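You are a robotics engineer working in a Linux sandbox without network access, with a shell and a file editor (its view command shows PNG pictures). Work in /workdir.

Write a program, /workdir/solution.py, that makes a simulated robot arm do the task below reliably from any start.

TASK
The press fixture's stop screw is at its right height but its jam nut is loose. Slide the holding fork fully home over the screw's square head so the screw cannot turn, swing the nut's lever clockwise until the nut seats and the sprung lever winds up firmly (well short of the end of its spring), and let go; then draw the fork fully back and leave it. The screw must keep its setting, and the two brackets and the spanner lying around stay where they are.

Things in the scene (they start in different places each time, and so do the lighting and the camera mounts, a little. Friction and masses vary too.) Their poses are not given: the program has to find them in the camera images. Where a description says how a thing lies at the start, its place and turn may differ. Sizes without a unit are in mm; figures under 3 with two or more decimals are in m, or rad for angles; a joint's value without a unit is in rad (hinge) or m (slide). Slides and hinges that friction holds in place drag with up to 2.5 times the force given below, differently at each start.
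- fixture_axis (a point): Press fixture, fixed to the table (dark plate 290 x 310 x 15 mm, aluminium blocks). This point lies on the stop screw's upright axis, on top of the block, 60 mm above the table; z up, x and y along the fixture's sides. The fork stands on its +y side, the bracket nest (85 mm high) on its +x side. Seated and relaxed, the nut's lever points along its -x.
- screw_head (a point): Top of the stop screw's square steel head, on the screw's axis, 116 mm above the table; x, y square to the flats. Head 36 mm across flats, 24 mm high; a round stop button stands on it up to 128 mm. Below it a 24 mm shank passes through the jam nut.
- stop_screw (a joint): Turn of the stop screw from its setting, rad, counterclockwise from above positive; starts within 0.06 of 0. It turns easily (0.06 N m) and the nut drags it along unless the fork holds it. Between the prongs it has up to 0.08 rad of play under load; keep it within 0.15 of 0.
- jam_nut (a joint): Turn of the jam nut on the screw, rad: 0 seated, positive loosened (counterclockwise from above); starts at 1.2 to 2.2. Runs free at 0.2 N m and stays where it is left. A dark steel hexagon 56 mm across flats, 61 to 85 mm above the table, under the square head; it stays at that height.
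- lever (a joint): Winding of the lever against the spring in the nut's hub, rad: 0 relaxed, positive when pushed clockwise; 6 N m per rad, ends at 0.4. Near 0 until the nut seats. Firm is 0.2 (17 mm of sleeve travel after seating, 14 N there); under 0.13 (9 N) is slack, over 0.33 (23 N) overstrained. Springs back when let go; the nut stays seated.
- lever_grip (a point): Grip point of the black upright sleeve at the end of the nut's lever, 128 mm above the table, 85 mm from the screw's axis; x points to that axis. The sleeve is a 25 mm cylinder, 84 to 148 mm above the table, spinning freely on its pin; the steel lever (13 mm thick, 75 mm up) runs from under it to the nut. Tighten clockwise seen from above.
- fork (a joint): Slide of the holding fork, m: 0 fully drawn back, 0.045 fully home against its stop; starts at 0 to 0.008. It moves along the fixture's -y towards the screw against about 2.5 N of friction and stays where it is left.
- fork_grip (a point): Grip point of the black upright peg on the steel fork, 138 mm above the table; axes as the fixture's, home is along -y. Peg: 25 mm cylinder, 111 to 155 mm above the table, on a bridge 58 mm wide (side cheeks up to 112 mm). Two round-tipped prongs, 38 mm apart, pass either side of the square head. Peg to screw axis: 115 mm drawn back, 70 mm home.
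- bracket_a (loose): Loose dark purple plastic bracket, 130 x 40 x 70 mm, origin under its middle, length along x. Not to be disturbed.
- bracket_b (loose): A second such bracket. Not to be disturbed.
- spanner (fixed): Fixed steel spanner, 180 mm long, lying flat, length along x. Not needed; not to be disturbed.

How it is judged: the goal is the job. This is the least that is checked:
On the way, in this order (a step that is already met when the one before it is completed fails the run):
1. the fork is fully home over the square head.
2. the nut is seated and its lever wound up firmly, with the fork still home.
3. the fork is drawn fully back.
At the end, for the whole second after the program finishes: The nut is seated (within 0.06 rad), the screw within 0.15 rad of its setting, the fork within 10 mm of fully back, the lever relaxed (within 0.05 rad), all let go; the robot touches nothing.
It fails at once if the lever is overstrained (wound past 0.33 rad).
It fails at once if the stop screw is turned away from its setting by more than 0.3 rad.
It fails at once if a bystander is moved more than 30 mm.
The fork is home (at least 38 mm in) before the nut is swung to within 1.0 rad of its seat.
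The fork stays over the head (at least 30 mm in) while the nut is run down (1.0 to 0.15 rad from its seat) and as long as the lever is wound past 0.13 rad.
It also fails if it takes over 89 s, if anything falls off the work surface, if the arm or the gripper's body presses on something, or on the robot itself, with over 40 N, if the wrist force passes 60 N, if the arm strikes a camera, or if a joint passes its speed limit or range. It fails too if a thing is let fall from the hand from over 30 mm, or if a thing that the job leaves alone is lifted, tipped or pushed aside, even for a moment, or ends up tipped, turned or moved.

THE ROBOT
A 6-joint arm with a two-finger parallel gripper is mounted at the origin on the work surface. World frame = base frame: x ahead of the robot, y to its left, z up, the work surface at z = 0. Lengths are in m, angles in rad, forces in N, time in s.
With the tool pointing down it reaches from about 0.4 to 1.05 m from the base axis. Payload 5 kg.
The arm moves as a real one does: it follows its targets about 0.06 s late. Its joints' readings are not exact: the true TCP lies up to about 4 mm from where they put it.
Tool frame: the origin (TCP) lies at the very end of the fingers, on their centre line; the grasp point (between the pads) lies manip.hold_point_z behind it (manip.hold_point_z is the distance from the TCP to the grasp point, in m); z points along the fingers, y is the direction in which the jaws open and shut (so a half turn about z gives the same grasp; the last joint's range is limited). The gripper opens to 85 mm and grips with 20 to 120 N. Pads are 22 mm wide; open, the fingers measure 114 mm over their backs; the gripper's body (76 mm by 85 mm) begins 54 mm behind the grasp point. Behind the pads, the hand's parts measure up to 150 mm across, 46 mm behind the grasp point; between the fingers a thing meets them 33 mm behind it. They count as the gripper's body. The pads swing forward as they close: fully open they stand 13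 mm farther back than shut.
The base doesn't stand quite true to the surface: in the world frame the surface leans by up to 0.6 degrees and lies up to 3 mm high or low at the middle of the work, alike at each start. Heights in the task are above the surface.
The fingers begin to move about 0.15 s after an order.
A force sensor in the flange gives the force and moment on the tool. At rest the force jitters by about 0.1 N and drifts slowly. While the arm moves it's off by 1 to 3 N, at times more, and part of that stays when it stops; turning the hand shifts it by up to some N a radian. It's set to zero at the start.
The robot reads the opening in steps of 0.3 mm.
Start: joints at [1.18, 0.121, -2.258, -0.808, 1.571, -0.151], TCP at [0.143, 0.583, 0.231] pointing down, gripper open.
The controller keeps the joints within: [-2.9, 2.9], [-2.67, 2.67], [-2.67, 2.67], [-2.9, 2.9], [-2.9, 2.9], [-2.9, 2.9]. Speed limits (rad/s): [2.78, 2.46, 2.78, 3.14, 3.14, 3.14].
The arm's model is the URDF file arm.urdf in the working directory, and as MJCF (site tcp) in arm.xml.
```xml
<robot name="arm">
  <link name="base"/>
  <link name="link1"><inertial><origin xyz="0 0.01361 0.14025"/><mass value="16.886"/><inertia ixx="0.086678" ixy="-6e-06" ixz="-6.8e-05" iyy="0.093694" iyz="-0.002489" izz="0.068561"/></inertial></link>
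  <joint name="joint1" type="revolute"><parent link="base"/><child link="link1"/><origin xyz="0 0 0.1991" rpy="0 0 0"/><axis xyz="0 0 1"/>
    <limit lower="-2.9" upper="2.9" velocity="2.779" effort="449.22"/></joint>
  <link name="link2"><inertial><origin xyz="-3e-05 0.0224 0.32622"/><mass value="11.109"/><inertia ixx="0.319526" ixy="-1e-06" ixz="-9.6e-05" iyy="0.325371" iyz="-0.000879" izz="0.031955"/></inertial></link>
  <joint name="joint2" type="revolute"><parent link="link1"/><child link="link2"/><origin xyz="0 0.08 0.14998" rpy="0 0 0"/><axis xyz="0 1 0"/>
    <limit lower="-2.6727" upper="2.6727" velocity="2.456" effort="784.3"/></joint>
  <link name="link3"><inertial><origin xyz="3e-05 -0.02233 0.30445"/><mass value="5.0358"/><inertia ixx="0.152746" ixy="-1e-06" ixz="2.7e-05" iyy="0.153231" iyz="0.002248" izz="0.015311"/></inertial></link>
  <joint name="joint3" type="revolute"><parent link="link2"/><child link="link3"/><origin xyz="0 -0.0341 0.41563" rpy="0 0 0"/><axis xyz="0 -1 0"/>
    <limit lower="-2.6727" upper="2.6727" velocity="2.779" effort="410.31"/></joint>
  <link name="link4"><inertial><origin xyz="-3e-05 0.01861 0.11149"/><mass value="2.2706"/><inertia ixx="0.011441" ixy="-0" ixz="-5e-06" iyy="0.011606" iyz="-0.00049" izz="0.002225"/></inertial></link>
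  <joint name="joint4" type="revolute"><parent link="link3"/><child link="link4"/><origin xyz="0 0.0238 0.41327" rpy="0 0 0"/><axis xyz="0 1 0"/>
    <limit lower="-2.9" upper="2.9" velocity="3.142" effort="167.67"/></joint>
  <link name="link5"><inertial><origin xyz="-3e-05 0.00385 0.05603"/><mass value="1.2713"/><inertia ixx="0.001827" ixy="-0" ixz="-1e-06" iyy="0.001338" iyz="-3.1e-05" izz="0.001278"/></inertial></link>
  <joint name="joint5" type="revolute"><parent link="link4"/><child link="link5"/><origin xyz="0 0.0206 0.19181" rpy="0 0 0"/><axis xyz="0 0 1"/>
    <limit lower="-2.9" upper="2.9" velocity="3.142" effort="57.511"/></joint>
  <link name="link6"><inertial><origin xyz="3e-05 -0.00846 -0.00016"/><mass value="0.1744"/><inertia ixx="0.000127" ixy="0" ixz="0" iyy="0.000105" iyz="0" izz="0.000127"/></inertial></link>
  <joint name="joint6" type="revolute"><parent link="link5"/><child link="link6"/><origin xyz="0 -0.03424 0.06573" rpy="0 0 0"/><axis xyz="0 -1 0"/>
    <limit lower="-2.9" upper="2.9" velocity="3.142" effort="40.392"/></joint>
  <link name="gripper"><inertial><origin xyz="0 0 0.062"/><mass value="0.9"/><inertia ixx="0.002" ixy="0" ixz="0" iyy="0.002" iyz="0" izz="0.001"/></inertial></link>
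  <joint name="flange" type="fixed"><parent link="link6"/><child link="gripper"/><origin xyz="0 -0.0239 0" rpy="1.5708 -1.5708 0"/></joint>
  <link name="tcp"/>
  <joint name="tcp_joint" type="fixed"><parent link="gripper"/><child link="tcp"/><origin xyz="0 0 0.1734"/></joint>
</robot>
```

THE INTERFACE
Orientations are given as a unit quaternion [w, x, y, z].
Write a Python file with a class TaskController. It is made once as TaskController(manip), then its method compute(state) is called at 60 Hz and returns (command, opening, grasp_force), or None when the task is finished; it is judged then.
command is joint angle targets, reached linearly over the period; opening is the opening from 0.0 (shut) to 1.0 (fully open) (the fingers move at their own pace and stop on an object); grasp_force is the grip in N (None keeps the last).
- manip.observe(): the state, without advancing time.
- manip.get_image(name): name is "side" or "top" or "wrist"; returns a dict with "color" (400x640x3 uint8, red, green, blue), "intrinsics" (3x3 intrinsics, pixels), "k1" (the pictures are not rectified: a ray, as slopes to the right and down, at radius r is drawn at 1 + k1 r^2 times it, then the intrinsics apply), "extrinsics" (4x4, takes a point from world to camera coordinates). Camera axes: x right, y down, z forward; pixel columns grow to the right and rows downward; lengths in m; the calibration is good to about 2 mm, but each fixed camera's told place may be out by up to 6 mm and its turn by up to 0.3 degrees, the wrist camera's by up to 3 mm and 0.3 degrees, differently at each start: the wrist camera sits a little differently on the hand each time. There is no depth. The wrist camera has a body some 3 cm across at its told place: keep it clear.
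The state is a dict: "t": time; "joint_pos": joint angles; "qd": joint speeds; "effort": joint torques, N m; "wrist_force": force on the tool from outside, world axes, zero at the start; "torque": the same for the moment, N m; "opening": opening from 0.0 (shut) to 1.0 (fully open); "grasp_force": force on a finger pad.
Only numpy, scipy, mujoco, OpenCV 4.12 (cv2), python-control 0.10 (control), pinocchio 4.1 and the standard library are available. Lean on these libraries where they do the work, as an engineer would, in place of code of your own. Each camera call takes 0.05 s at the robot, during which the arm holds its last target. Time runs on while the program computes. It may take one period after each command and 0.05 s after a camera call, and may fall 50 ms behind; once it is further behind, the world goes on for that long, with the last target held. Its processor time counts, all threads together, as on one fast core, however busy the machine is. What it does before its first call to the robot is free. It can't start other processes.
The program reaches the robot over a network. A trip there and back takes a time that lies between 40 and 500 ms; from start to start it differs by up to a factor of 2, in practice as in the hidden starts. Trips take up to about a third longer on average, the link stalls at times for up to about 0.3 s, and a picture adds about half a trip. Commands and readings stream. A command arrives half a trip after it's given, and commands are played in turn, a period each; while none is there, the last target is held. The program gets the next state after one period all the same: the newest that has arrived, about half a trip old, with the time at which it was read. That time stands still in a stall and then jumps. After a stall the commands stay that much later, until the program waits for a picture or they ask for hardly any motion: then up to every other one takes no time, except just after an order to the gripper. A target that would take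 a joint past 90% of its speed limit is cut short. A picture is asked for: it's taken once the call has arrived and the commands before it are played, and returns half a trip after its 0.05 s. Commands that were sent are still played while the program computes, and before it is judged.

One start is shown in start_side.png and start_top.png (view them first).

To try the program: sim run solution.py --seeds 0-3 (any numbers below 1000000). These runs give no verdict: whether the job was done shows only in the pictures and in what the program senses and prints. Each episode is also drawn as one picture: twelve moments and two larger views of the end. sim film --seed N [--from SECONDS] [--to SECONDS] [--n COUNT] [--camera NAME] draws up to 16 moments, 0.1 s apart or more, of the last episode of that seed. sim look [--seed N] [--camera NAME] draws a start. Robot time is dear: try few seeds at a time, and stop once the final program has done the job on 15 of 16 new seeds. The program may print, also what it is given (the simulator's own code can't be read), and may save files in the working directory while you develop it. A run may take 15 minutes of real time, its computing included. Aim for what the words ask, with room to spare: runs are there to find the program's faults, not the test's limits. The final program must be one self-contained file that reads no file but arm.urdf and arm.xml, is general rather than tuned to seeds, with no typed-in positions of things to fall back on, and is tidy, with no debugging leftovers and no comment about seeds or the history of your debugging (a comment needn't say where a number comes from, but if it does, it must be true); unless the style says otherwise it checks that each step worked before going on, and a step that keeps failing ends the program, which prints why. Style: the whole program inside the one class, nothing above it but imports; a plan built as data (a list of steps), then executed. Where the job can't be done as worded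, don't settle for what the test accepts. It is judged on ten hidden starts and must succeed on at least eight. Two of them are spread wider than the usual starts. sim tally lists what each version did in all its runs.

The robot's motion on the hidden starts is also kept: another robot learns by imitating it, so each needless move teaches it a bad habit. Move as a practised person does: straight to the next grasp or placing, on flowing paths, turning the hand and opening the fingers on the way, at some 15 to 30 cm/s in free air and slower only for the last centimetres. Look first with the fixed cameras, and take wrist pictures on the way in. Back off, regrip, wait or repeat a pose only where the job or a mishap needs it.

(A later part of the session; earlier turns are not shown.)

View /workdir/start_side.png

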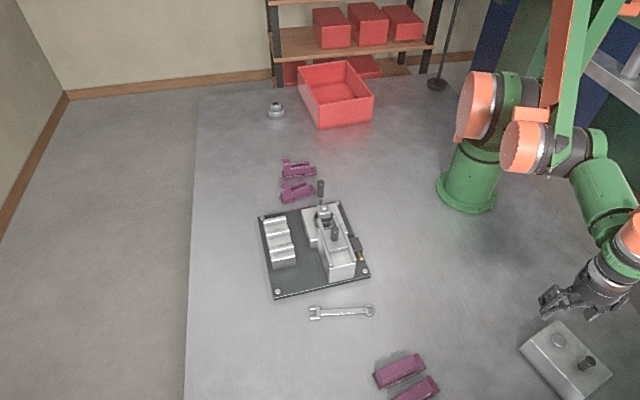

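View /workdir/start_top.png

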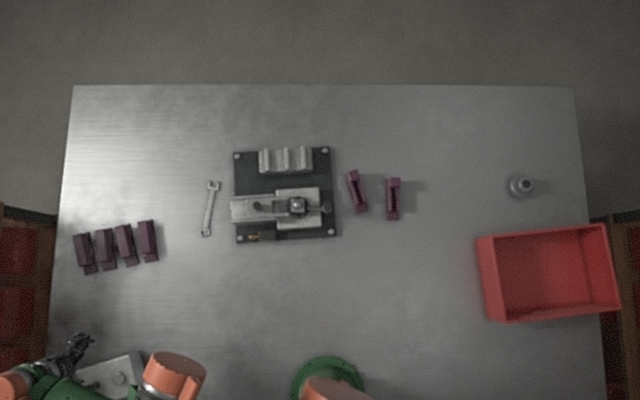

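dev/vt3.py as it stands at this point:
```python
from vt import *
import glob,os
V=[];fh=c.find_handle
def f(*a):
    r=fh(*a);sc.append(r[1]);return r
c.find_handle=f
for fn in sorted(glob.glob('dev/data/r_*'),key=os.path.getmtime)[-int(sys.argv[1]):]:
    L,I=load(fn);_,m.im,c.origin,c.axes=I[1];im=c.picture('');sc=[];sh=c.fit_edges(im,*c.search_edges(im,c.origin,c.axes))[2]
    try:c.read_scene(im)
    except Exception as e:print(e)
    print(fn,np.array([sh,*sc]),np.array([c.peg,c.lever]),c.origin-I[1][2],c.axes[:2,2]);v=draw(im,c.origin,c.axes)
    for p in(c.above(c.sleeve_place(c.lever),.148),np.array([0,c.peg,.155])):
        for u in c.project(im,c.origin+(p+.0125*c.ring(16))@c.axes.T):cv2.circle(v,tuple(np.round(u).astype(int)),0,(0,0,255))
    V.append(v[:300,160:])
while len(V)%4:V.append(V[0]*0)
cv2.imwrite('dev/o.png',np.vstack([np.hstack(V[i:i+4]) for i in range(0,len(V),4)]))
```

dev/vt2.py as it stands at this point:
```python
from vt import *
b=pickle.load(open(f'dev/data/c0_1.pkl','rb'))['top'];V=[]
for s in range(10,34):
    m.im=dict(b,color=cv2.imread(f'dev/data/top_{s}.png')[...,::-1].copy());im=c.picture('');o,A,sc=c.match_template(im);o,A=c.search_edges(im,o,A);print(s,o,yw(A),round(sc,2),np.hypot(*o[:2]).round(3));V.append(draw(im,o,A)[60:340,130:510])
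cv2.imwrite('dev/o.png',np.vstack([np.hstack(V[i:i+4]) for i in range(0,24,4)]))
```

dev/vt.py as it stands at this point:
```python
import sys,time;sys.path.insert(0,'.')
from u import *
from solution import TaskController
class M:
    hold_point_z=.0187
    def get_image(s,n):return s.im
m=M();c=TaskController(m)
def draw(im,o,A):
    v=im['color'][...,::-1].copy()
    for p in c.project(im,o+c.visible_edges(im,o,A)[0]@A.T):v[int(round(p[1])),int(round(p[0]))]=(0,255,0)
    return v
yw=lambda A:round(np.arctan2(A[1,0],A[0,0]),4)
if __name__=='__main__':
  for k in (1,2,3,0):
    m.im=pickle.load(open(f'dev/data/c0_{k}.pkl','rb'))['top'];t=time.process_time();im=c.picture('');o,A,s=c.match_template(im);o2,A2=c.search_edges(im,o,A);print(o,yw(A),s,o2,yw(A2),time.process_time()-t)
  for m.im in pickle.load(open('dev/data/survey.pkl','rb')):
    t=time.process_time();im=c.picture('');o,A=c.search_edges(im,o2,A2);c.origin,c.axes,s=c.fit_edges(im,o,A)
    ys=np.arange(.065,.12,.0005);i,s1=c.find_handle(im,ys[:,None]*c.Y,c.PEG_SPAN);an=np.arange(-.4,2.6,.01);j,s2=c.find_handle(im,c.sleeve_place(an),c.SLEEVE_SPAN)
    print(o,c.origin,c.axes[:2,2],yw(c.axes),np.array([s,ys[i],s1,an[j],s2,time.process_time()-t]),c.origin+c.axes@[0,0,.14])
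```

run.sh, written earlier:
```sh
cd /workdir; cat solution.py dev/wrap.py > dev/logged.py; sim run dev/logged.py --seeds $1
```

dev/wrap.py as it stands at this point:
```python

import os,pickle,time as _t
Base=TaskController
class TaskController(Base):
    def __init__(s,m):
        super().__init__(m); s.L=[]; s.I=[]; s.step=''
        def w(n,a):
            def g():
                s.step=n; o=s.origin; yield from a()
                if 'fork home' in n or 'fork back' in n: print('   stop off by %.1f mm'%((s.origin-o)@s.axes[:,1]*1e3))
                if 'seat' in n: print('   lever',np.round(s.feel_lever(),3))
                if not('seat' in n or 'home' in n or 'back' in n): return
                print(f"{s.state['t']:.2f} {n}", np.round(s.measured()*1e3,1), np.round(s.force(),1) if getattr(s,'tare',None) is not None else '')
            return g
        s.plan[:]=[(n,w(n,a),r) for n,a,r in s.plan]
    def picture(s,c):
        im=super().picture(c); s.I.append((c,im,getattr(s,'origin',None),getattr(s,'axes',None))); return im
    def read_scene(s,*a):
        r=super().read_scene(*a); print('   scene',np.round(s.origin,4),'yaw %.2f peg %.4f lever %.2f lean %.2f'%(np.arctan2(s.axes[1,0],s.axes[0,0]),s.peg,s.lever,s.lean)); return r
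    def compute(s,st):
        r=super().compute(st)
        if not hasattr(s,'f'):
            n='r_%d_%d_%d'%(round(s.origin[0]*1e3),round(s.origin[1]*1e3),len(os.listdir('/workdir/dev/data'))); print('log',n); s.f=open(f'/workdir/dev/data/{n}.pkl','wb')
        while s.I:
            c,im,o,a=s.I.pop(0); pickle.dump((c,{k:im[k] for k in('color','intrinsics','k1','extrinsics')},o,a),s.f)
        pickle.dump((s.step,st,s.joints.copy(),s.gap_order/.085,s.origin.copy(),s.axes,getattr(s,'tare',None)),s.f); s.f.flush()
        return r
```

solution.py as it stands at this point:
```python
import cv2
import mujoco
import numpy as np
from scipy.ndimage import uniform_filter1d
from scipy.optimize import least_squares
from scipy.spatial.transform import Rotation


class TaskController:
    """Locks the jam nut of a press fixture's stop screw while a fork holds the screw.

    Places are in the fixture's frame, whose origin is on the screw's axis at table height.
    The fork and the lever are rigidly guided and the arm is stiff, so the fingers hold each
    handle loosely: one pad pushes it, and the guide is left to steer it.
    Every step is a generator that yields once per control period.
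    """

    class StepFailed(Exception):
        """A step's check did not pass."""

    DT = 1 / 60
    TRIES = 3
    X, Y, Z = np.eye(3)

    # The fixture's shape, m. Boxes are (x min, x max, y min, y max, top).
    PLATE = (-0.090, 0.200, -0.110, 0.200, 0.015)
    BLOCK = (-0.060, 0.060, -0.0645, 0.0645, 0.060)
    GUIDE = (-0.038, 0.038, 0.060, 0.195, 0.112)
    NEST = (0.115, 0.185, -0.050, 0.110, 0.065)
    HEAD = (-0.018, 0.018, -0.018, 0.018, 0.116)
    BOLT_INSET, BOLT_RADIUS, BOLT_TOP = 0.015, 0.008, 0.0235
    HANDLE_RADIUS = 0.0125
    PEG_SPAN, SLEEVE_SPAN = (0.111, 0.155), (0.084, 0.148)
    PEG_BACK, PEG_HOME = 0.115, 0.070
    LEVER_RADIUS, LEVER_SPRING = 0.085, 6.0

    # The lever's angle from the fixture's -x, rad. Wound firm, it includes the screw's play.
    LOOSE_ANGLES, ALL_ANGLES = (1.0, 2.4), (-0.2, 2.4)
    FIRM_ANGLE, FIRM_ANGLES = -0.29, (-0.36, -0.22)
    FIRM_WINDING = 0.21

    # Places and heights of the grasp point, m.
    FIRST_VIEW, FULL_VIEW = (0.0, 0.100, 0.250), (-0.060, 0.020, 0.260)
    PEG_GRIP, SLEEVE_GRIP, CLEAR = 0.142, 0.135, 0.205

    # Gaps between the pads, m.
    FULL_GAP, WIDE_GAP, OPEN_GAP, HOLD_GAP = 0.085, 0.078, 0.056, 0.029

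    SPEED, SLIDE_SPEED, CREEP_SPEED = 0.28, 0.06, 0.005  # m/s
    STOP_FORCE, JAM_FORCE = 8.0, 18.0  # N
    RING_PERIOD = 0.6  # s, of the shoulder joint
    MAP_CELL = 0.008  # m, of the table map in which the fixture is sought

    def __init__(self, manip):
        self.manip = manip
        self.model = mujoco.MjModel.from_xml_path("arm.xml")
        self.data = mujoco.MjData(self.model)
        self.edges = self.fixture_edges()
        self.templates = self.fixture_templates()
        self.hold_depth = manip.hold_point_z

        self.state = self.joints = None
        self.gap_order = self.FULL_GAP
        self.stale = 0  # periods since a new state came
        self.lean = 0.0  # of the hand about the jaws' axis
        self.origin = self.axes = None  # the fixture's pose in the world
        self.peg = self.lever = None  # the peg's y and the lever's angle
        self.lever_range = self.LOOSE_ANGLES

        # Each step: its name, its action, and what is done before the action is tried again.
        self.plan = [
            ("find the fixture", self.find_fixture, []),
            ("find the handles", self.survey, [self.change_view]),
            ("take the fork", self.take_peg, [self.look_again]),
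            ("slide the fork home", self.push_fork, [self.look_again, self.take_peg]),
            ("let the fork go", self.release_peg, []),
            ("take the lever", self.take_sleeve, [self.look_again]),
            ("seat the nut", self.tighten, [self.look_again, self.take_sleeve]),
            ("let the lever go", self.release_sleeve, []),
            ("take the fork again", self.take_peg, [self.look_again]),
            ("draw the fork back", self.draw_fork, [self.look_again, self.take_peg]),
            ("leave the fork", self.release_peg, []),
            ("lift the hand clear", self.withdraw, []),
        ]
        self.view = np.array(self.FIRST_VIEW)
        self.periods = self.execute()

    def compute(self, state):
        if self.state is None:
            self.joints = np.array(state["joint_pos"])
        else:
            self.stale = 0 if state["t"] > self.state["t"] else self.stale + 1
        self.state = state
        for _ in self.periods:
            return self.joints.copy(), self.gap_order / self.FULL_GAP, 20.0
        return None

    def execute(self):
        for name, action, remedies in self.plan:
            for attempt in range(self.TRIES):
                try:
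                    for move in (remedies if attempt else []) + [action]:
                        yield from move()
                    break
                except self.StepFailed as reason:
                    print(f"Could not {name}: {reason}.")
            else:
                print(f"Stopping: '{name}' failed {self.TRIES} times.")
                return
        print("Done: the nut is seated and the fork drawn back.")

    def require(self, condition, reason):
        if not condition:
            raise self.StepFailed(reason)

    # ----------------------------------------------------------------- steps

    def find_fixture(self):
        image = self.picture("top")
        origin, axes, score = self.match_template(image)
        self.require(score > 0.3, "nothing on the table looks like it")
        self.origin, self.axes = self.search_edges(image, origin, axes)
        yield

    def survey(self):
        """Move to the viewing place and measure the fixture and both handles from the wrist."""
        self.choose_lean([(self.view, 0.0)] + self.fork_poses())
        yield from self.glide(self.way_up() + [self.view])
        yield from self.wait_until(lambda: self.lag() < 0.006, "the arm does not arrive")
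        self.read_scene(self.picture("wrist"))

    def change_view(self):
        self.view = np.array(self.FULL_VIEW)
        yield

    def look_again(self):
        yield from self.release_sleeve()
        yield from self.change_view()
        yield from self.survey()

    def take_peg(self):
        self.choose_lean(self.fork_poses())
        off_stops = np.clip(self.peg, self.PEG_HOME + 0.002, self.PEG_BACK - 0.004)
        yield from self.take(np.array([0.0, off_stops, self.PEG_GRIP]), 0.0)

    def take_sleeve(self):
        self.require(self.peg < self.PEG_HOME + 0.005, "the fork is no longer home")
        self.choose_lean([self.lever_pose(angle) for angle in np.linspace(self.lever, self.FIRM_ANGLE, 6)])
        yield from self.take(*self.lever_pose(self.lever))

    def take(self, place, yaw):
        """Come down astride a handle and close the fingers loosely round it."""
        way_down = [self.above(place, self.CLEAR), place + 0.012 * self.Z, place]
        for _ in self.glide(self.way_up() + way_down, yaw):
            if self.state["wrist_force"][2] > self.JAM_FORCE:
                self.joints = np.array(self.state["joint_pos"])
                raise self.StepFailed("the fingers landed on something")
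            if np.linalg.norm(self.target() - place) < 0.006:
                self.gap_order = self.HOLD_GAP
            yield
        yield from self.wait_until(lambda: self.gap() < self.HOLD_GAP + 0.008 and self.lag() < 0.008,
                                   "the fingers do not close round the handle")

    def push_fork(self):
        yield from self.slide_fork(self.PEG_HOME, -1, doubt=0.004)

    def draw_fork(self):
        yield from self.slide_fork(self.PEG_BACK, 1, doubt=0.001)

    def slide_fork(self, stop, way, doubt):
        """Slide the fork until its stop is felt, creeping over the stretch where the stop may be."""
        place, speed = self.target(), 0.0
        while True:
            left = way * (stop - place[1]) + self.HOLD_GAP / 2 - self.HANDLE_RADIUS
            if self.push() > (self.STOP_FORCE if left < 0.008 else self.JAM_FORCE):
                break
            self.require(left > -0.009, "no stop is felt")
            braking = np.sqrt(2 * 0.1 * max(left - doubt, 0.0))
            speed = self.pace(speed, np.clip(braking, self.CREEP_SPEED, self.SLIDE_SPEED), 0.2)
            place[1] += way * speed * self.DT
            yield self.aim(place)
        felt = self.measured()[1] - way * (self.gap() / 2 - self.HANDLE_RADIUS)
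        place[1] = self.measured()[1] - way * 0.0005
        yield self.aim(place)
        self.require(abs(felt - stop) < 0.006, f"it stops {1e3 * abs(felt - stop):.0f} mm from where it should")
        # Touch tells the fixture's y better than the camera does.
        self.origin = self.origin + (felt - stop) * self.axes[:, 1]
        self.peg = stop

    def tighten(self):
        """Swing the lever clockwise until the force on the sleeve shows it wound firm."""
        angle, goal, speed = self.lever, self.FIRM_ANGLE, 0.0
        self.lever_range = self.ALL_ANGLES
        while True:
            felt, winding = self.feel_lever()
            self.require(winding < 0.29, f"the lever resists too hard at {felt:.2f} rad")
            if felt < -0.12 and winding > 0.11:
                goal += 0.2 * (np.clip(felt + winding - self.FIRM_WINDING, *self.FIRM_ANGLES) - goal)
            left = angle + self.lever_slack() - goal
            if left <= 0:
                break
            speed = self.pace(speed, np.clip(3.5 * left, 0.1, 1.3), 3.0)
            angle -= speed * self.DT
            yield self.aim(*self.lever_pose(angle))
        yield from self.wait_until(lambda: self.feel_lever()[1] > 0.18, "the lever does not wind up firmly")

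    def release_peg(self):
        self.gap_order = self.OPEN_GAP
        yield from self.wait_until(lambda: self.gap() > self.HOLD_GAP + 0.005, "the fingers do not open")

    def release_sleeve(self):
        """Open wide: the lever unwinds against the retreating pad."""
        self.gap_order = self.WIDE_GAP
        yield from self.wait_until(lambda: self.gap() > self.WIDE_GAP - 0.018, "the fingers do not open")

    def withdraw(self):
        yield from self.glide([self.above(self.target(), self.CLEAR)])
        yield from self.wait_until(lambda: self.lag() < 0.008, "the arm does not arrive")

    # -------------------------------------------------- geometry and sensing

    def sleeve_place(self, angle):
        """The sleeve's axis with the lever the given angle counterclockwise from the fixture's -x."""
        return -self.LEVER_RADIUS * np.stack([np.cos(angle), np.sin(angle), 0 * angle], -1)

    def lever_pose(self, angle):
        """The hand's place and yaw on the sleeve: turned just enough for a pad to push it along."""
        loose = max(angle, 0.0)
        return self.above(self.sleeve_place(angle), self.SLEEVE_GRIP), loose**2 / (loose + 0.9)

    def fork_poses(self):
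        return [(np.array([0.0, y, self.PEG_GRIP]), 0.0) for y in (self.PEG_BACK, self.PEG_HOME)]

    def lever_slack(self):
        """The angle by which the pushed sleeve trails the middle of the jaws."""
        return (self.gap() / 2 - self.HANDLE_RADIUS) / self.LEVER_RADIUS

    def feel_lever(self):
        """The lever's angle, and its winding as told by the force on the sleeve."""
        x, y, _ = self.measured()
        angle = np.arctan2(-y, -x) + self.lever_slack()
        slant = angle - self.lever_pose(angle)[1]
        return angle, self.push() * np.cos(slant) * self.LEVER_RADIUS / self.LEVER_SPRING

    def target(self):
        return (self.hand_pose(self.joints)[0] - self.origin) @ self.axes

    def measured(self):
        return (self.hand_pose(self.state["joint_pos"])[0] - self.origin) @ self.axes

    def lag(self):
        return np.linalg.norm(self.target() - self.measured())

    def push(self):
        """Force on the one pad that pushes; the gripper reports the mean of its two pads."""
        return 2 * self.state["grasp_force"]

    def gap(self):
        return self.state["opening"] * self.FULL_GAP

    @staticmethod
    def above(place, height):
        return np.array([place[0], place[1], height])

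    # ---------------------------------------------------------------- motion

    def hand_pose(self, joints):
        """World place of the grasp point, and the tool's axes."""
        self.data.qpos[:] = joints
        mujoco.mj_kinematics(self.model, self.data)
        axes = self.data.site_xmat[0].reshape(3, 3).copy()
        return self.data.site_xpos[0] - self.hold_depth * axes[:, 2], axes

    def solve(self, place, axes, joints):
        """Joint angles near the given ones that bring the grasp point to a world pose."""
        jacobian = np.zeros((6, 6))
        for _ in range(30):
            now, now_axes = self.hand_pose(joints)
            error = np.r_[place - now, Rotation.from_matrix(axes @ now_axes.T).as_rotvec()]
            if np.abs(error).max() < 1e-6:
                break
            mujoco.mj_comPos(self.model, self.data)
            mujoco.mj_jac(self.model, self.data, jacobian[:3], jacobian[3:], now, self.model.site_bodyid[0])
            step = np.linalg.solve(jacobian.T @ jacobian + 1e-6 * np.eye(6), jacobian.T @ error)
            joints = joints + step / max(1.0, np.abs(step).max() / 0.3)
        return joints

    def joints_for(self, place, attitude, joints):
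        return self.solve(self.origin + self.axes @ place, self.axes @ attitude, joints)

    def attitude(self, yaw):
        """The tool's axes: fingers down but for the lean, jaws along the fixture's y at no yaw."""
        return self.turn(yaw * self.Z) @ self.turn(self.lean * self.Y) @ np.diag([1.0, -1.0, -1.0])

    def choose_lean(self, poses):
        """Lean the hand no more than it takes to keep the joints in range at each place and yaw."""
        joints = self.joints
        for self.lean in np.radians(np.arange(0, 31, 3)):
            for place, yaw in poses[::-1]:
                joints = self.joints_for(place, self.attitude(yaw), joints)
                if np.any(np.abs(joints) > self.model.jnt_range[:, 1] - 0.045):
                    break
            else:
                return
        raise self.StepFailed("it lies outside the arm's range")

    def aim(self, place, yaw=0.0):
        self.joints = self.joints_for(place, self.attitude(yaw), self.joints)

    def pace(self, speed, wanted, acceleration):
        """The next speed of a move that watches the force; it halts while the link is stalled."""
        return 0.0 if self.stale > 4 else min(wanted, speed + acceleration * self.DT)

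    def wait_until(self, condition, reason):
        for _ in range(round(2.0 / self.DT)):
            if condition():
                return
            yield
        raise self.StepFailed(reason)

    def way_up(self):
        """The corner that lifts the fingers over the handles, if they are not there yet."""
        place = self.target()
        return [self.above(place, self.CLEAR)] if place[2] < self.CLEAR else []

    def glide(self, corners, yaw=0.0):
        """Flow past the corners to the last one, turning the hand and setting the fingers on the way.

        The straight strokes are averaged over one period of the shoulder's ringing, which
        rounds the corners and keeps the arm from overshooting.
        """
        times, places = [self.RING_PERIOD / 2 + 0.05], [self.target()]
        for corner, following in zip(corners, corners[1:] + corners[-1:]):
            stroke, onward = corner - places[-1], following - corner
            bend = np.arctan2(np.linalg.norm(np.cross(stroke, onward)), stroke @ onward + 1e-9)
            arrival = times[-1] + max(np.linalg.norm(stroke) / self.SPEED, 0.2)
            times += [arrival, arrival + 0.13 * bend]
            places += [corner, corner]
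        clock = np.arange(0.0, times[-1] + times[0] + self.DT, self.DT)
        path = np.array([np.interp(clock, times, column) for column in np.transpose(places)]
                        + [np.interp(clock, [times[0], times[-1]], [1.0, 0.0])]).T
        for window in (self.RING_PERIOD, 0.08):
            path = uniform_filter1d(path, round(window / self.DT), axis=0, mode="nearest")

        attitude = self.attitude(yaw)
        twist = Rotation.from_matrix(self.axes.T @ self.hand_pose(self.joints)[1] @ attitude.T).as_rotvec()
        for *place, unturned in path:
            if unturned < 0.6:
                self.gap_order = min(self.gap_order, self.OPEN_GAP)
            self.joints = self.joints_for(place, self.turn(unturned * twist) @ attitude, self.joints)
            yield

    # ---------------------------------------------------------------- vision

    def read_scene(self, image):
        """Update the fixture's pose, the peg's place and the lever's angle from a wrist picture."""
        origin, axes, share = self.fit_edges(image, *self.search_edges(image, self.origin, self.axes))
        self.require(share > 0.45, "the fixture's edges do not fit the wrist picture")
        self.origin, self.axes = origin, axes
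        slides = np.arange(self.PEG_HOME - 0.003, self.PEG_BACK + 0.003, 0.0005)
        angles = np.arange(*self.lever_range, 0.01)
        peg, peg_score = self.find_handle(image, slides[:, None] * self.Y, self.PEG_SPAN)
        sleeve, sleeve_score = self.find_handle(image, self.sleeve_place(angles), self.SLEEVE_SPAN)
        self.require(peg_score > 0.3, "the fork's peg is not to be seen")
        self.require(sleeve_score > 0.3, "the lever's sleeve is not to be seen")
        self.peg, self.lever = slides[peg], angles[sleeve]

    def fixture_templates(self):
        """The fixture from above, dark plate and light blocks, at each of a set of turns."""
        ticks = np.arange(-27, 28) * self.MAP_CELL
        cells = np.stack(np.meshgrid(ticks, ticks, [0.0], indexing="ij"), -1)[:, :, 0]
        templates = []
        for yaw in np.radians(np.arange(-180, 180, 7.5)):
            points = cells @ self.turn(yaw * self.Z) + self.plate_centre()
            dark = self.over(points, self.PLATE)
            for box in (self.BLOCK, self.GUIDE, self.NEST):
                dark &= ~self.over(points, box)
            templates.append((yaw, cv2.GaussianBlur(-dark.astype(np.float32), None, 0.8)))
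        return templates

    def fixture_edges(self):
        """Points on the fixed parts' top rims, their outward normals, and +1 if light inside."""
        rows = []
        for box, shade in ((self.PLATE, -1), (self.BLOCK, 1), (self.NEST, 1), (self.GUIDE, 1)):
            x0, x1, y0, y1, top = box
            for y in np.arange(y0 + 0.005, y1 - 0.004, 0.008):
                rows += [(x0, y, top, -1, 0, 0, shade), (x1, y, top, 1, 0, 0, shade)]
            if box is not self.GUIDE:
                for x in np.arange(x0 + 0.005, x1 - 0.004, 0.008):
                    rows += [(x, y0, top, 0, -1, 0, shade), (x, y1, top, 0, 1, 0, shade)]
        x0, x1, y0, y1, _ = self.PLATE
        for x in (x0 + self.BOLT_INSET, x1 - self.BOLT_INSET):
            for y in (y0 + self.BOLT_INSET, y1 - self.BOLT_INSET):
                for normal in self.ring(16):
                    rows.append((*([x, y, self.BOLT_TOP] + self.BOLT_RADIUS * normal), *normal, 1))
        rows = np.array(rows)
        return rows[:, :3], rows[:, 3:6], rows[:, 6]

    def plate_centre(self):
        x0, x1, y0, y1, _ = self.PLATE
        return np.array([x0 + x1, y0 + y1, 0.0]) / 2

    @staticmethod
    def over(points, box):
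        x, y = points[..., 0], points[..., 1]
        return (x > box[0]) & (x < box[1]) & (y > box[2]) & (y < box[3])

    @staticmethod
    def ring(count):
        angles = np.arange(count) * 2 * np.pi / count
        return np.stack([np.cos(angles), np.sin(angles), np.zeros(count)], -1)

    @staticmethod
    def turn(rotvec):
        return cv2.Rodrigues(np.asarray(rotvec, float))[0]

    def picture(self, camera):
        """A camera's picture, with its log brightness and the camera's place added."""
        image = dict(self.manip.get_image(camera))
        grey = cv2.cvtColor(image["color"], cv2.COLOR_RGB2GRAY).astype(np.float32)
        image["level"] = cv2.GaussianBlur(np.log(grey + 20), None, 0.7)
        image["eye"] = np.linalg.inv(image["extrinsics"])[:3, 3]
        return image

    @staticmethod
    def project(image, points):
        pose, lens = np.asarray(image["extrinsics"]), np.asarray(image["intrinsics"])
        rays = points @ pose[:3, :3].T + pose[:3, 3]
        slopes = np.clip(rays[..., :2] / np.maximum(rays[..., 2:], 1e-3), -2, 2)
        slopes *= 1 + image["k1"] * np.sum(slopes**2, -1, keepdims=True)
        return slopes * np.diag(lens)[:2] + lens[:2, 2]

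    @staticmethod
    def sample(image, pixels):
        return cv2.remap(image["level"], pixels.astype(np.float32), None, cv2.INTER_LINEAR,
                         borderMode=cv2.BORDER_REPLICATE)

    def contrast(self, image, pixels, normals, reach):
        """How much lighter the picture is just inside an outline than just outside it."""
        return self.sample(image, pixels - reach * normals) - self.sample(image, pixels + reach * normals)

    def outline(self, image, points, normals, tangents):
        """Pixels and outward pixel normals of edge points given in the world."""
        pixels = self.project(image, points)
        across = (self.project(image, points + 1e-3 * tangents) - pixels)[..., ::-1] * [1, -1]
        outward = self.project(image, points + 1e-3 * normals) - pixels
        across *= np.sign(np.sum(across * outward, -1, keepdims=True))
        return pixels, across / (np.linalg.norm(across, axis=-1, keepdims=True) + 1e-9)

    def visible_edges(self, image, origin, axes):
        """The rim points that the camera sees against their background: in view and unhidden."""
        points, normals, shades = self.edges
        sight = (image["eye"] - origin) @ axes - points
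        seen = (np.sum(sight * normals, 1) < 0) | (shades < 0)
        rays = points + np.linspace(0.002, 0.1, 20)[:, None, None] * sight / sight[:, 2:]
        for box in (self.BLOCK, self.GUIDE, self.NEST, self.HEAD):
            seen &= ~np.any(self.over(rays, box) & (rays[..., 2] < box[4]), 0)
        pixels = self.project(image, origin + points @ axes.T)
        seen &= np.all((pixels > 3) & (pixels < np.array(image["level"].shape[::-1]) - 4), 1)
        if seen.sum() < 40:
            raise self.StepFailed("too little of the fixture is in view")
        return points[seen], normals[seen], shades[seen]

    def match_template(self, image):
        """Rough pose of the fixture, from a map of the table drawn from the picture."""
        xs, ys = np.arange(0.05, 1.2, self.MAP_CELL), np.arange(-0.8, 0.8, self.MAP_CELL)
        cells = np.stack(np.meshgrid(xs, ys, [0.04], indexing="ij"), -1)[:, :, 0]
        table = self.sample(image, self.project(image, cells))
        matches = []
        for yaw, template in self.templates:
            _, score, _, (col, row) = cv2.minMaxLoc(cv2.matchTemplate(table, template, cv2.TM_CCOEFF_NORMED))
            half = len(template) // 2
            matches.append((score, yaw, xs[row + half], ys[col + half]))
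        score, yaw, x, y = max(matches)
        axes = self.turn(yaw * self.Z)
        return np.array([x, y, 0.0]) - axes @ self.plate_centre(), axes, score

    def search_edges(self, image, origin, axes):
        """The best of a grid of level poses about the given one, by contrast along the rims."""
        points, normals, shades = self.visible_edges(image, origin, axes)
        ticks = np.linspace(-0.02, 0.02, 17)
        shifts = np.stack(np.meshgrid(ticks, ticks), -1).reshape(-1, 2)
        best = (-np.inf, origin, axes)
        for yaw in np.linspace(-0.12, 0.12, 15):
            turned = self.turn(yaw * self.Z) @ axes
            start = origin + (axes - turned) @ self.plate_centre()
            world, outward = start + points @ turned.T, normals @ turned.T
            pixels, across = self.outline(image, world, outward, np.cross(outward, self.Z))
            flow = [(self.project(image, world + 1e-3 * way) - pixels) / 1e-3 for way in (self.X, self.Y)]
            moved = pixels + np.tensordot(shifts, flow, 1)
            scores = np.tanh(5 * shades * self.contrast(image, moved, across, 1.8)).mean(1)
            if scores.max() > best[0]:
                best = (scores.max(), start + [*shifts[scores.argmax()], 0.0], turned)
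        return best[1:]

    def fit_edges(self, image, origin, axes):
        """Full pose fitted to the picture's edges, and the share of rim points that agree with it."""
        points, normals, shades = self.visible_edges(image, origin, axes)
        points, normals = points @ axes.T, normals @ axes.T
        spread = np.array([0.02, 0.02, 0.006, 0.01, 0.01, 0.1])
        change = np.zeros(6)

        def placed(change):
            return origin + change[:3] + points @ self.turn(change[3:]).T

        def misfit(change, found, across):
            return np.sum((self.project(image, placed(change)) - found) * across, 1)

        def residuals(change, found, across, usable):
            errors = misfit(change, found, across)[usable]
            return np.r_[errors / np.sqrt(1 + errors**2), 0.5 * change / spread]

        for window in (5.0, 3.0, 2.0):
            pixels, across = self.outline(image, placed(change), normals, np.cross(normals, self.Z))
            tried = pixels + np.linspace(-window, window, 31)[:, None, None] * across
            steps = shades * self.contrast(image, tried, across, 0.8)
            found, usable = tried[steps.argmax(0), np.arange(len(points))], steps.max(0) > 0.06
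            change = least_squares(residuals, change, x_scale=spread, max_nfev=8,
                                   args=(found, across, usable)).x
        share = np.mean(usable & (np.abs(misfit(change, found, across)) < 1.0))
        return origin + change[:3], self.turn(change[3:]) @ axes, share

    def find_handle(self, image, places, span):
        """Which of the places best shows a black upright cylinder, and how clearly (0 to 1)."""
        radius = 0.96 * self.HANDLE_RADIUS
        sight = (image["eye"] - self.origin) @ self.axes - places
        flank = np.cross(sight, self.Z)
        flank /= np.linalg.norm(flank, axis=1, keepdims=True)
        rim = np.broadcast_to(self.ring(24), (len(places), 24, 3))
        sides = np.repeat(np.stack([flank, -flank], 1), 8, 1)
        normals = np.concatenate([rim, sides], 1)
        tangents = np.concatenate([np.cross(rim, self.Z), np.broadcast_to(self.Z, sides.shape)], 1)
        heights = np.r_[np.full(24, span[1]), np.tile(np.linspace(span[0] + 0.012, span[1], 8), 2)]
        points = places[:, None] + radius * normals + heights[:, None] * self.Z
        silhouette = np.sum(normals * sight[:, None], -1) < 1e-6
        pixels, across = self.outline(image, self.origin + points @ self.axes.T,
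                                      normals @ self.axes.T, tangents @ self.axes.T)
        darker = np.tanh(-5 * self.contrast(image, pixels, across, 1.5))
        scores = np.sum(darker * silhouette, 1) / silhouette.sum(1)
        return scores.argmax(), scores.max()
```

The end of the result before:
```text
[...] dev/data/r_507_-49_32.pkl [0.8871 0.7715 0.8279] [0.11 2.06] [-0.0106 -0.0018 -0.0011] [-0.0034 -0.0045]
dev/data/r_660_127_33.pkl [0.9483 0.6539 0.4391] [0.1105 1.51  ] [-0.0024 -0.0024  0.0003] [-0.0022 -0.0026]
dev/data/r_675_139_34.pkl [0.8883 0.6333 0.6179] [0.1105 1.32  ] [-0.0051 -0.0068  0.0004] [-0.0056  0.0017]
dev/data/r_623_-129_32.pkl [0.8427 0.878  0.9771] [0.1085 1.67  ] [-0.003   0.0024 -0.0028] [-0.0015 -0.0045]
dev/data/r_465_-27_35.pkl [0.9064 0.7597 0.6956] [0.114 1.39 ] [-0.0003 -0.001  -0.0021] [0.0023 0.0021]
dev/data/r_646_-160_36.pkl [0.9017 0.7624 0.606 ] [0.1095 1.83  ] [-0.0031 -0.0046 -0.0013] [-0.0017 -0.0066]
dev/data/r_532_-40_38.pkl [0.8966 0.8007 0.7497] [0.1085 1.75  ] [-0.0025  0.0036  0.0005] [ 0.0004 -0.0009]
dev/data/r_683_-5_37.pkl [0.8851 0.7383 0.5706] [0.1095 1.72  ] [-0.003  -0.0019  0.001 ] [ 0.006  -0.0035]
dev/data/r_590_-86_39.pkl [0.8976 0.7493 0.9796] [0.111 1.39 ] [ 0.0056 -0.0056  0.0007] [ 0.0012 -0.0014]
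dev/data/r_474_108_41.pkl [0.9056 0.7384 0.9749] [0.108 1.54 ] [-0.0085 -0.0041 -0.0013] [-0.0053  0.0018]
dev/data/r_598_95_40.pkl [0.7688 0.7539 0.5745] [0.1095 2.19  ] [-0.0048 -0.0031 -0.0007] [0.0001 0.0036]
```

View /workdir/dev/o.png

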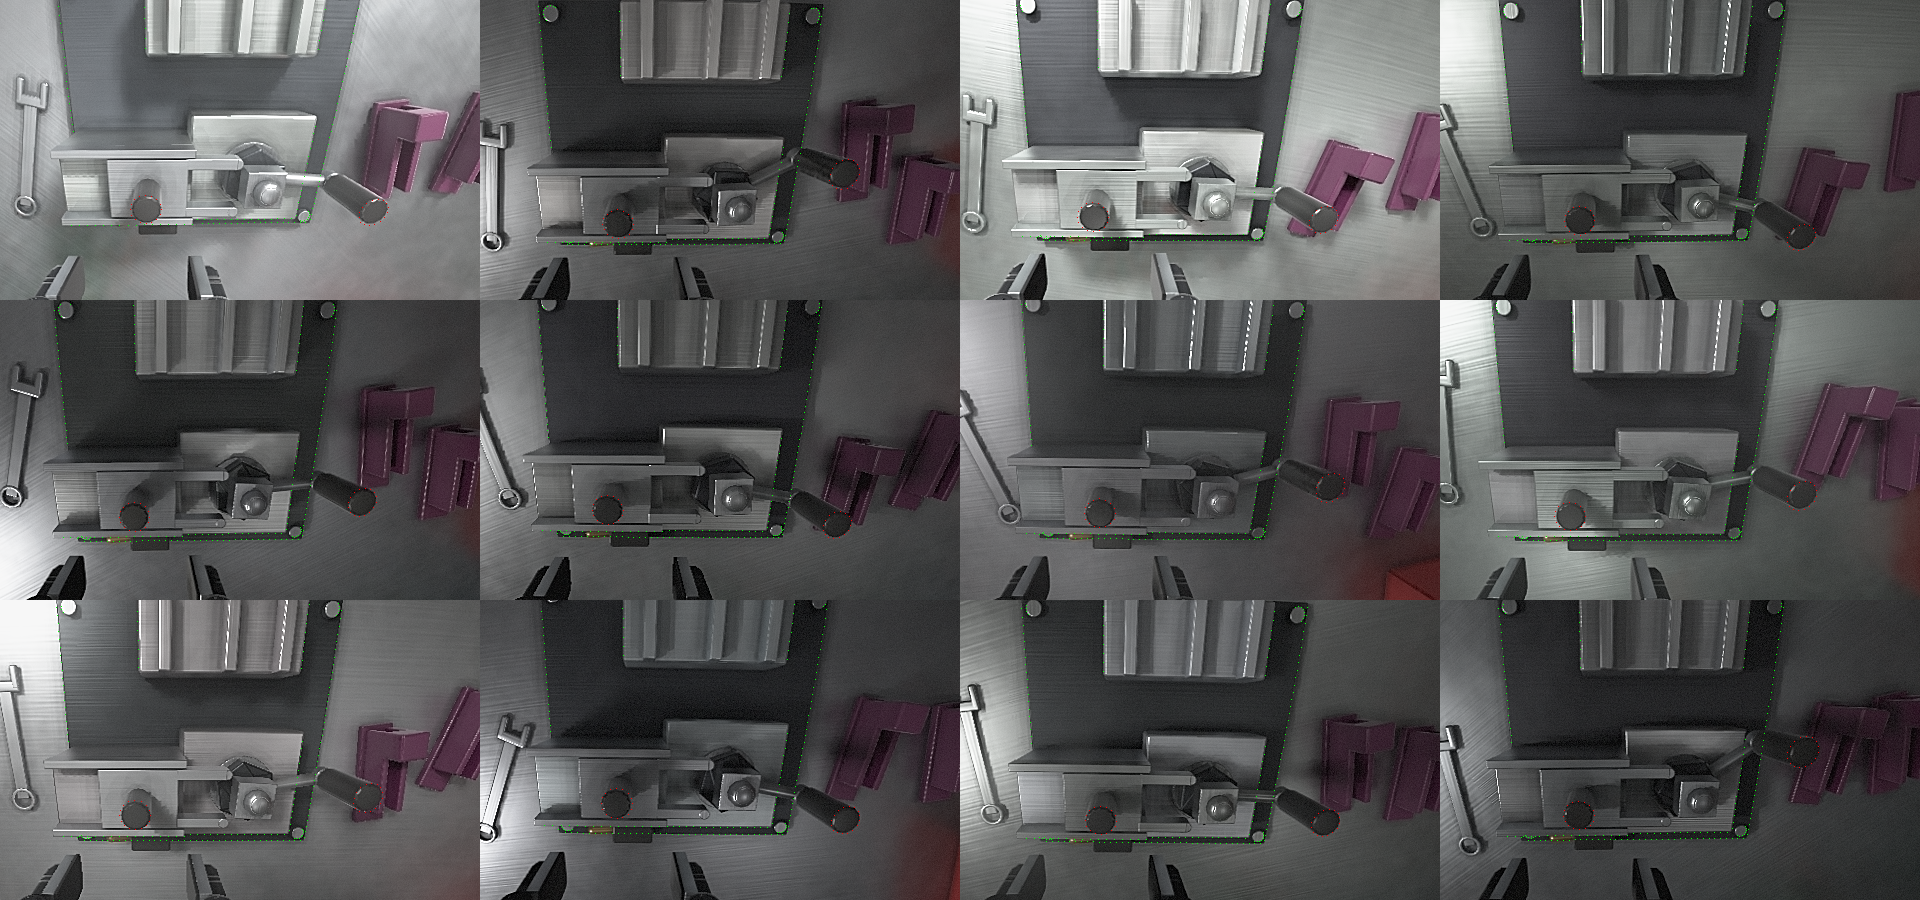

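```bash
cd /workdir; python3 - <<'E'
s=open('solution.py').read()
def R(a,b):
    global s
    assert a in s,a
    s=s.replace(a,b)
R('''        """A camera's picture, with its log brightness and the camera's place added."""''','''        """A camera's picture, with the camera's place and a log brightness in which colour counts as light."""''')
R('''        grey = cv2.cvtColor(image["color"], cv2.COLOR_RGB2GRAY).astype(np.float32)
        image["level"] = cv2.GaussianBlur(np.log(grey + 20), None, 0.7)''','''        red, green, blue = cv2.split(image["color"].astype(np.float32))
        light = (red + green + blue) / 3 + 1.5 * np.abs(cv2.GaussianBlur(red - green, None, 0.7))
        image["level"] = cv2.GaussianBlur(np.log(light + 15), None, 0.7)''')
R('''        matches = []
''','''        table -= cv2.blur(table, (61, 61))
        matches = []
''')
open('solution.py','w').write(s)
E
python3 dev/vt3.py 12;  python3 dev/vt2.py | awk '{printf "%s ",$(NF-1)}'; python3 dev/vt.py
cat > dev/reach.py <<'E'
from vt import *
import itertools
q0=np.array([1.18,.121,-2.258,-.808,1.571,-.151])
def go(x,y,yaw,lev):
    c.joints=q0.copy();c.origin=np.array([x,y,0.]);c.axes=Rz(yaw);c.peg=.11;c.lever=lev;c.gap_order=.085;c.picture=c.read_scene=lambda a:None;out=[];ln=[];V=[0];cl=[]
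    def run(g,h=None):
        Q=[c.joints];P=[]
        while 1:
            c.state=dict(joint_pos=c.joints,opening=c.gap_order/.085,wrist_force=np.zeros(3))
            if next(g,0)==0:break
            Q.append(c.joints);P.append(c.target())
        P=np.array(P);out.append((c.model.jnt_range[:,1]-abs(np.array(Q))).min());ln.append(round(np.degrees(c.lean)));V.append(abs(np.diff(Q,axis=0)).max()*60)
        if h:n=len(P)//2-8;cl.extend([np.linalg.norm((P[:n]-P[0])[P[:n,2]-.02<h[0],:2],axis=1).max(),np.linalg.norm((P[n:]-P[-1])[P[n:,2]-.02<h[1],:2],axis=1).max()])
    try:
        run(c.survey());run(c.take_peg());c.aim([0,.068,c.PEG_GRIP]);c.peg=.07;run(c.take_sleeve(),(.155,.148));run(c.aim(*c.lever_pose(a)) for a in np.arange(lev,-.33,-.02));run(c.take_peg(),(.148,.155))
    except c.StepFailed as e:out.append(-9)
    if min(out)<.015 or max(V)>1.8 or (x,y,yaw)==(.5,0,0):print(x,y,yaw,lev,np.round(out,3),ln,round(max(V),2),np.round(cl,4))
for a in itertools.product((.42,.46,.5,.78),(-.22,0,.2),(-.9,0,.9),(1.2,2.25)):go(*a)
E
python3 dev/reach.py
```

```text
dev/data/r_514_47_31.pkl [0.7133 0.6472 0.8747] [0.109 1.49 ] [ 0.0016 -0.0116  0.0004] [ 0.0006 -0.0038]
dev/data/r_507_-49_32.pkl [0.8925 0.7739 0.946 ] [0.11 2.06] [-0.0106 -0.0018 -0.001 ] [-0.0033 -0.004 ]
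dev/data/r_660_127_33.pkl [0.9425 0.6542 0.9176] [0.1105 1.51  ] [-0.0024 -0.0024  0.0003] [-0.0028 -0.0016]
dev/data/r_675_139_34.pkl [0.8883 0.6521 0.7798] [0.1105 1.32  ] [-0.0051 -0.0068  0.0004] [-0.0056  0.0022]
dev/data/r_623_-129_32.pkl [0.8258 0.8932 0.9833] [0.1085 1.67  ] [-0.0031  0.0024 -0.0028] [-0.0022 -0.0044]
dev/data/r_465_-27_35.pkl [0.9064 0.7766 0.8534] [0.114 1.41 ] [-0.0002 -0.001  -0.002 ] [0.0024 0.0019]
dev/data/r_646_-160_36.pkl [0.9017 0.7858 0.8141] [0.1095 1.83  ] [-0.0032 -0.0046 -0.0013] [-0.0017 -0.0064]
dev/data/r_532_-40_38.pkl [0.8966 0.8221 0.8648] [0.1085 1.76  ] [-0.0025  0.0036  0.0005] [ 0.     -0.0007]
dev/data/r_683_-5_37.pkl [0.8908 0.7456 0.8635] [0.11 1.72] [-0.003  -0.002   0.0011] [ 0.0059 -0.0034]
dev/data/r_590_-86_39.pkl [0.8916 0.7733 0.99  ] [0.1105 1.4   ] [ 0.0056 -0.0055  0.0008] [ 0.0011 -0.0012]
dev/data/r_474_108_41.pkl [0.8944 0.7534 0.9933] [0.1085 1.54  ] [-0.0085 -0.0041 -0.0014] [-0.0055  0.0019]
dev/data/r_598_95_40.pkl [0.7977 0.7799 0.8157] [0.1095 2.19  ] [-0.0048 -0.0031 -0.0007] [0.     0.0041]
0.73 0.79 0.67 0.67 0.75 0.68 0.79 0.78 0.71 0.77 0.8 0.8 0.79 0.76 0.82 0.84 0.8 0.77 0.83 0.8 0.79 0.75 0.73 0.8 [ 0.5052 -0.0452  0.    ] -0.2618 0.8084638118743896 [ 0.5068 -0.0485  0.    ] -0.2104 0.04110021399999997
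[ 0.6536 -0.1334  0.    ] -0.1309 0.7504103779792786 [ 0.6542 -0.137   0.    ] -0.1138 0.03525821699999998
[0.563 0.003 0.   ] 0.0 0.7877799272537231 [0.5654 0.0002 0.    ] 0.0514 0.035762977000000085
[0.5058 0.0508 0.    ] 0.6545 0.6959123611450195 [0.5142 0.0472 0.    ] 0.7402 0.0366900160000001
[0.5142 0.0347 0.    ] [ 0.5154  0.035  -0.0001] [-0.0009  0.0006] 0.7449 [0.8204 0.1095 0.7463 1.48   0.5525 0.0357] [0.5153 0.0351 0.1399]
[0.5142 0.0347 0.    ] [ 0.5153  0.0346 -0.0006] [-0.0029 -0.0002] 0.744 [0.7336 0.109  0.8444 1.49   0.8859 0.0369] [0.5149 0.0346 0.1394]
[0.5142 0.0347 0.    ] [0.5156 0.0353 0.0001] [ 0.0017 -0.0035] 0.7433 [0.8322 0.109  0.508  1.49   0.8792 0.033 ] [0.5159 0.0348 0.1401]
[0.5142 0.0347 0.    ] [ 0.5152  0.0345 -0.0001] [0.0007 0.0006] 0.7441 [0.6639 0.108  0.5154 1.51   0.8727 0.0389] [0.5153 0.0346 0.1399]
[0.5142 0.0347 0.    ] [ 0.5154  0.0344 -0.0007] [ 0.0045 -0.0014] 0.7449 [0.8743 0.1095 0.7862 0.25   0.4837 0.0338] [0.516  0.0342 0.1393]
[0.5142 0.0347 0.    ] [ 0.5149  0.0349 -0.0003] [0.0036 0.01  ] 0.7437 [0.8152 0.1085 0.5034 1.47   0.7587 0.0281] [0.5154 0.0363 0.1397]
[0.5167 0.0397 0.    ] [ 0.5173  0.0394 -0.0006] [-0.0014 -0.0049] 0.744 [0.6933 0.109  0.7876 1.48   0.4723 0.0375] [0.5171 0.0387 0.1394]
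0.42 -0.22 -0.9 1.2 [-0.081  0.177  0.117  0.082  0.124] [0, 0, 21, 21, 0] 0.92 [0. 0. 0. 0.]
0.42 -0.22 -0.9 2.25 [-0.081  0.177  0.118  0.082  0.124] [0, 0, 21, 21, 0] 1.37 [0. 0. 0. 0.]
0.42 -0.22 0 1.2 [-0.026  0.072  0.098  0.049  0.049] [12, 12, 21, 21, 12] 0.94 [0. 0. 0. 0.]
0.42 -0.22 0 2.25 [-0.026  0.072  0.098  0.049  0.049] [12, 12, 21, 21, 12] 1.29 [0. 0. 0. 0.]
0.42 -0.22 0.9 1.2 [-9] [] 0 []
0.42 -0.22 0.9 2.25 [-9] [] 0 []
0.42 0 -0.9 1.2 [ 0.05   0.132 -9.   ] [0, 0] 0.73 []
0.42 0 -0.9 2.25 [ 0.05   0.132 -9.   ] [0, 0] 0.73 []
0.42 0 0.9 1.2 [-9] [] 0 []
0.42 0 0.9 2.25 [-9] [] 0 []
0.42 0.2 -0.9 1.2 [ 0.237  0.293 -9.   ] [0, 0] 0.81 []
0.42 0.2 -0.9 2.25 [ 0.237  0.293 -9.   ] [0, 0] 0.81 []
0.46 -0.22 -0.9 1.2 [-0.044  0.277  0.103  0.047  0.103] [0, 0, 12, 12, 0] 1.0 [0. 0. 0. 0.]
0.46 -0.22 -0.9 2.25 [-0.044  0.277  0.215  0.047  0.102] [0, 0, 12, 12, 0] 1.41 [0. 0. 0. 0.]
0.46 -0.22 0 1.2 [-0.072  0.065  0.094  0.069  0.069] [3, 3, 15, 15, 3] 0.93 [0. 0. 0. 0.]
0.46 -0.22 0 2.25 [-0.072  0.065  0.094  0.069  0.069] [3, 3, 15, 15, 3] 1.26 [0. 0. 0. 0.]
0.46 -0.22 0.9 1.2 [-9] [] 0 []
0.46 -0.22 0.9 2.25 [-9] [] 0 []
0.46 0 0.9 1.2 [ 0.165  0.063 -9.   ] [27, 27] 0.72 []
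0.46 0 0.9 2.25 [ 0.165  0.063 -9.   ] [27, 27] 0.72 []
0.5 -0.22 -0.9 1.2 [-0.009  0.38   0.125  0.066  0.134] [0, 0, 6, 6, 0] 1.05 [0. 0. 0. 0.]
0.5 -0.22 -0.9 2.25 [-0.009  0.38   0.301  0.066  0.133] [0, 0, 6, 6, 0] 1.43 [0. 0. 0. 0.]
0.5 -0.22 0 1.2 [-0.062  0.135  0.162  0.063  0.063] [0, 0, 6, 6, 0] 0.92 [0. 0. 0. 0.]
0.5 -0.22 0 2.25 [-0.062  0.135  0.162  0.063  0.063] [0, 0, 6, 6, 0] 1.27 [0. 0. 0. 0.]
0.5 -0.22 0.9 2.25 [ 0.032  0.064 -9.   ] [27, 27] 0.78 []
0.5 0 0 1.2 [0.083 0.135 0.116 0.068 0.081] [0, 0, 15, 15, 0] 0.95 [0. 0. 0. 0.]
0.5 0 0 2.25 [0.083 0.135 0.116 0.068 0.08 ] [0, 0, 15, 15, 0] 1.35 [0. 0. 0. 0.]
```

```bash
cd /workdir; python3 - <<'E'
s=open('solution.py').read()
def R(a,b):
    global s
    assert a in s,a
    s=s.replace(a,b)
R('''self.lean = 0.0  # of the hand about the jaws' axis''','''self.lean = self.roll = 0.0  # the hand's tilts, about the jaws' axis and across it''')
R('''        """The tool's axes: fingers down but for the lean, jaws along the fixture's y at no yaw."""
        return self.turn(yaw * self.Z) @ self.turn(self.lean * self.Y) @ np.diag([1.0, -1.0, -1.0])''','''        """The tool's axes: fingers down but for the tilts, jaws along the fixture's y at no yaw."""
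        return Rotation.from_euler("ZYX", [yaw, self.lean, np.pi + self.roll]).as_matrix()''')
R('choose_lean','choose_tilt');R('"""Lean the hand','"""Tilt the hand')
R('''        for self.lean in np.radians(np.arange(0, 31, 3)):
''','''        tilts = [(lean, roll) for lean in range(0, 28, 3) for roll in (0, -4, 4, -8, 8)]
        for tilt in sorted(tilts, key=lambda tilt: tilt[0] + 3 * abs(tilt[1])):
            self.lean, self.roll = np.radians(tilt)
''')
R('FULL_GAP, WIDE_GAP, OPEN_GAP, HOLD_GAP = 0.085, 0.078, 0.056, 0.029','FULL_GAP, WIDE_GAP, OPEN_GAP = 0.085, 0.080, 0.056\n    HOLD_SLACK = 0.002')
R('# Gaps between the pads, m.','# Gaps between the pads, and the room on each side of a held handle, m.')
R('self.gap_order = self.HOLD_GAP','self.gap_order = self.handle_width() + 2 * self.HOLD_SLACK')
R('self.gap() < self.HOLD_GAP + 0.008','self.slack() < self.HOLD_SLACK + 0.004')
R('+ self.HOLD_GAP / 2 - self.HANDLE_RADIUS','+ self.HOLD_SLACK')
R('way * (self.gap() / 2 - self.HANDLE_RADIUS)','way * self.slack()')
R('self.gap() > self.HOLD_GAP + 0.005','self.slack() > self.HOLD_SLACK + 0.002')
R('''    def lever_slack(self):
        """The angle by which the pushed sleeve trails the middle of the jaws."""
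        return (self.gap() / 2 - self.HANDLE_RADIUS) / self.LEVER_RADIUS
''','''    def handle_width(self):
        """The room an upright handle takes between the pads, which overlap its top 32 mm."""
        return 2 * self.HANDLE_RADIUS + 0.032 * np.tan(abs(self.roll))

    def slack(self):
        """How far a pushed handle trails the middle of the jaws."""
        return (self.gap() - self.handle_width()) / 2
''')
R('self.lever_slack()','self.slack() / self.LEVER_RADIUS')
R('self.glide(self.way_up() + [self.view])','self.glide(self.way_up() + self.way_round(self.view) + [self.view])')
R('''    def glide(''','''    def way_round(self, goal):
        """The corners that bend a straight move to the goal round the base, where it comes too near."""
        line = self.origin + np.linspace(self.target(), goal, 6) @ self.axes.T
        radii = np.linalg.norm(line[:, :2], axis=1)
        least = min(self.NEAREST, radii[0], radii[-1])
        line[:, :2] *= least / radii[:, None]
        return list((line[radii < least - 0.005] - self.origin) @ self.axes)

    def glide(''')
R('''    MAP_CELL =''','''    NEAREST = 0.46  # m from the base's axis, for the hand in transit
    MAP_CELL =''')
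R('0.13 * bend','0.08 * bend');R('(loose + 0.9)','(loose + 1.0)')
R('sleeve_score > 0.3','sleeve_score > 0.4')
open('solution.py','w').write(s)
E
sed -i "s/lean %.2f'%/lean %.2f %.2f'%/; s/s.lever,s.lean)/s.lever,s.lean,s.roll)/; s/np.round(s.feel_lever(),3))/np.round(s.feel_lever(),3),'tilt',np.degrees([s.lean,s.roll]))/" dev/wrap.py; sed -i 's/ln.append(round(np.degrees(c.lean)))/ln.append((round(np.degrees(c.lean)),round(np.degrees(c.roll))))/' dev/reach.py; python3 dev/reach.py;  sh dev/run.sh 2,11,18
```

```text
0.42 -0.22 0.9 1.2 [-9] [] 0 []
0.42 -0.22 0.9 2.25 [-9] [] 0 []
0.42 0 -0.9 2.25 [ 0.073  0.132 -9.   ] [(0, 0), (0, 0)] 0.73 []
0.42 0 0.9 1.2 [-9] [] 0 []
0.42 0 0.9 2.25 [-9] [] 0 []
0.46 -0.22 0.9 2.25 [ 0.133  0.059 -9.   ] [(27, 8), (27, 8)] 0.76 []
0.5 -0.22 0.9 2.25 [ 0.172  0.064 -9.   ] [(27, 0), (27, 0)] 0.78 []
0.5 0 0 1.2 [0.083 0.135 0.116 0.068 0.081] [(0, 0), (0, 0), (15, 0), (15, 0), (0, 0)] 0.92 [0.0014 0.0001 0.0002 0.0007]
0.5 0 0 2.25 [0.083 0.135 0.116 0.068 0.08 ] [(0, 0), (0, 0), (15, 0), (15, 0), (0, 0)] 1.42 [0.0014 0.0001 0.0002 0.0007]
seed 2: ran (19.81 s)
  peaks (forces smoothed over 0.04 s; joint_speed as a share of its limit): {'wrist_N': 20.03, 'joint_speed': 0.39}
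  printed:
    log r_565_0_43
       scene [ 0.5526 -0.0038 -0.0029] yaw 0.05 peg 0.1130 lever 1.82 lean 0.00 0.00
       stop off by 1.7 mm
    6.76 slide the fork home [ -0.   67.9 142. ] 
       lever [-0.267  0.18 ] tilt [3. 0.]
    12.50 seat the nut [-81.4  24.4 135.1] 
       stop off by 0.4 mm
    16.96 draw the fork back [-1.000e-01  1.171e+02  1.418e+02] 
    Done: the nut is seated and the fork drawn back.
seed 11: ran (20.17 s)
  peaks (forces smoothed over 0.04 s; joint_speed as a share of its limit): {'wrist_N': 28.84, 'joint_speed': 0.32}
  printed:
    log r_465_-27_42
       scene [ 0.4646 -0.0282 -0.0021] yaw -0.38 peg 0.1135 lever 1.40 lean 0.00 0.00
       stop off by 1.9 mm
    7.08 slide the fork home [  0.5  67.9 143. ] 
       lever [-0.266  0.181] tilt [21.  0.]
    12.58 seat the nut [-81.4  24.4 134.8] 
       stop off by 0.3 mm
    17.12 draw the fork back [  0.8 117.1 144.4] 
    Done: the nut is seated and the fork drawn back.
seed 18: ran (19.19 s)
  peaks (forces smoothed over 0.04 s; joint_speed as a share of its limit): {'wrist_N': 26.0, 'joint_speed': 0.46}
  printed:
    log r_598_95_44
       scene [ 0.5928  0.0916 -0.0006] yaw -0.63 peg 0.1095 lever 2.18 lean 0.00 0.00
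       stop off by 1.3 mm
    6.78 slide the fork home [ -0.   67.9 142.1] 
       lever [-0.266  0.181] tilt [0. 0.]
    12.13 seat the nut [-80.9  24.2 135. ] 
       stop off by 0.3 mm
    16.45 draw the fork back [  0.2 117.1 142. ] 
    Done: the nut is seated and the fork drawn back.
seed 2 drawn, picture: /workdir/pics/film_25_2.png
seed 11 drawn, picture: /workdir/pics/film_25_11.png
seed 18 drawn, picture: /workdir/pics/film_25_18.png
3 run
```

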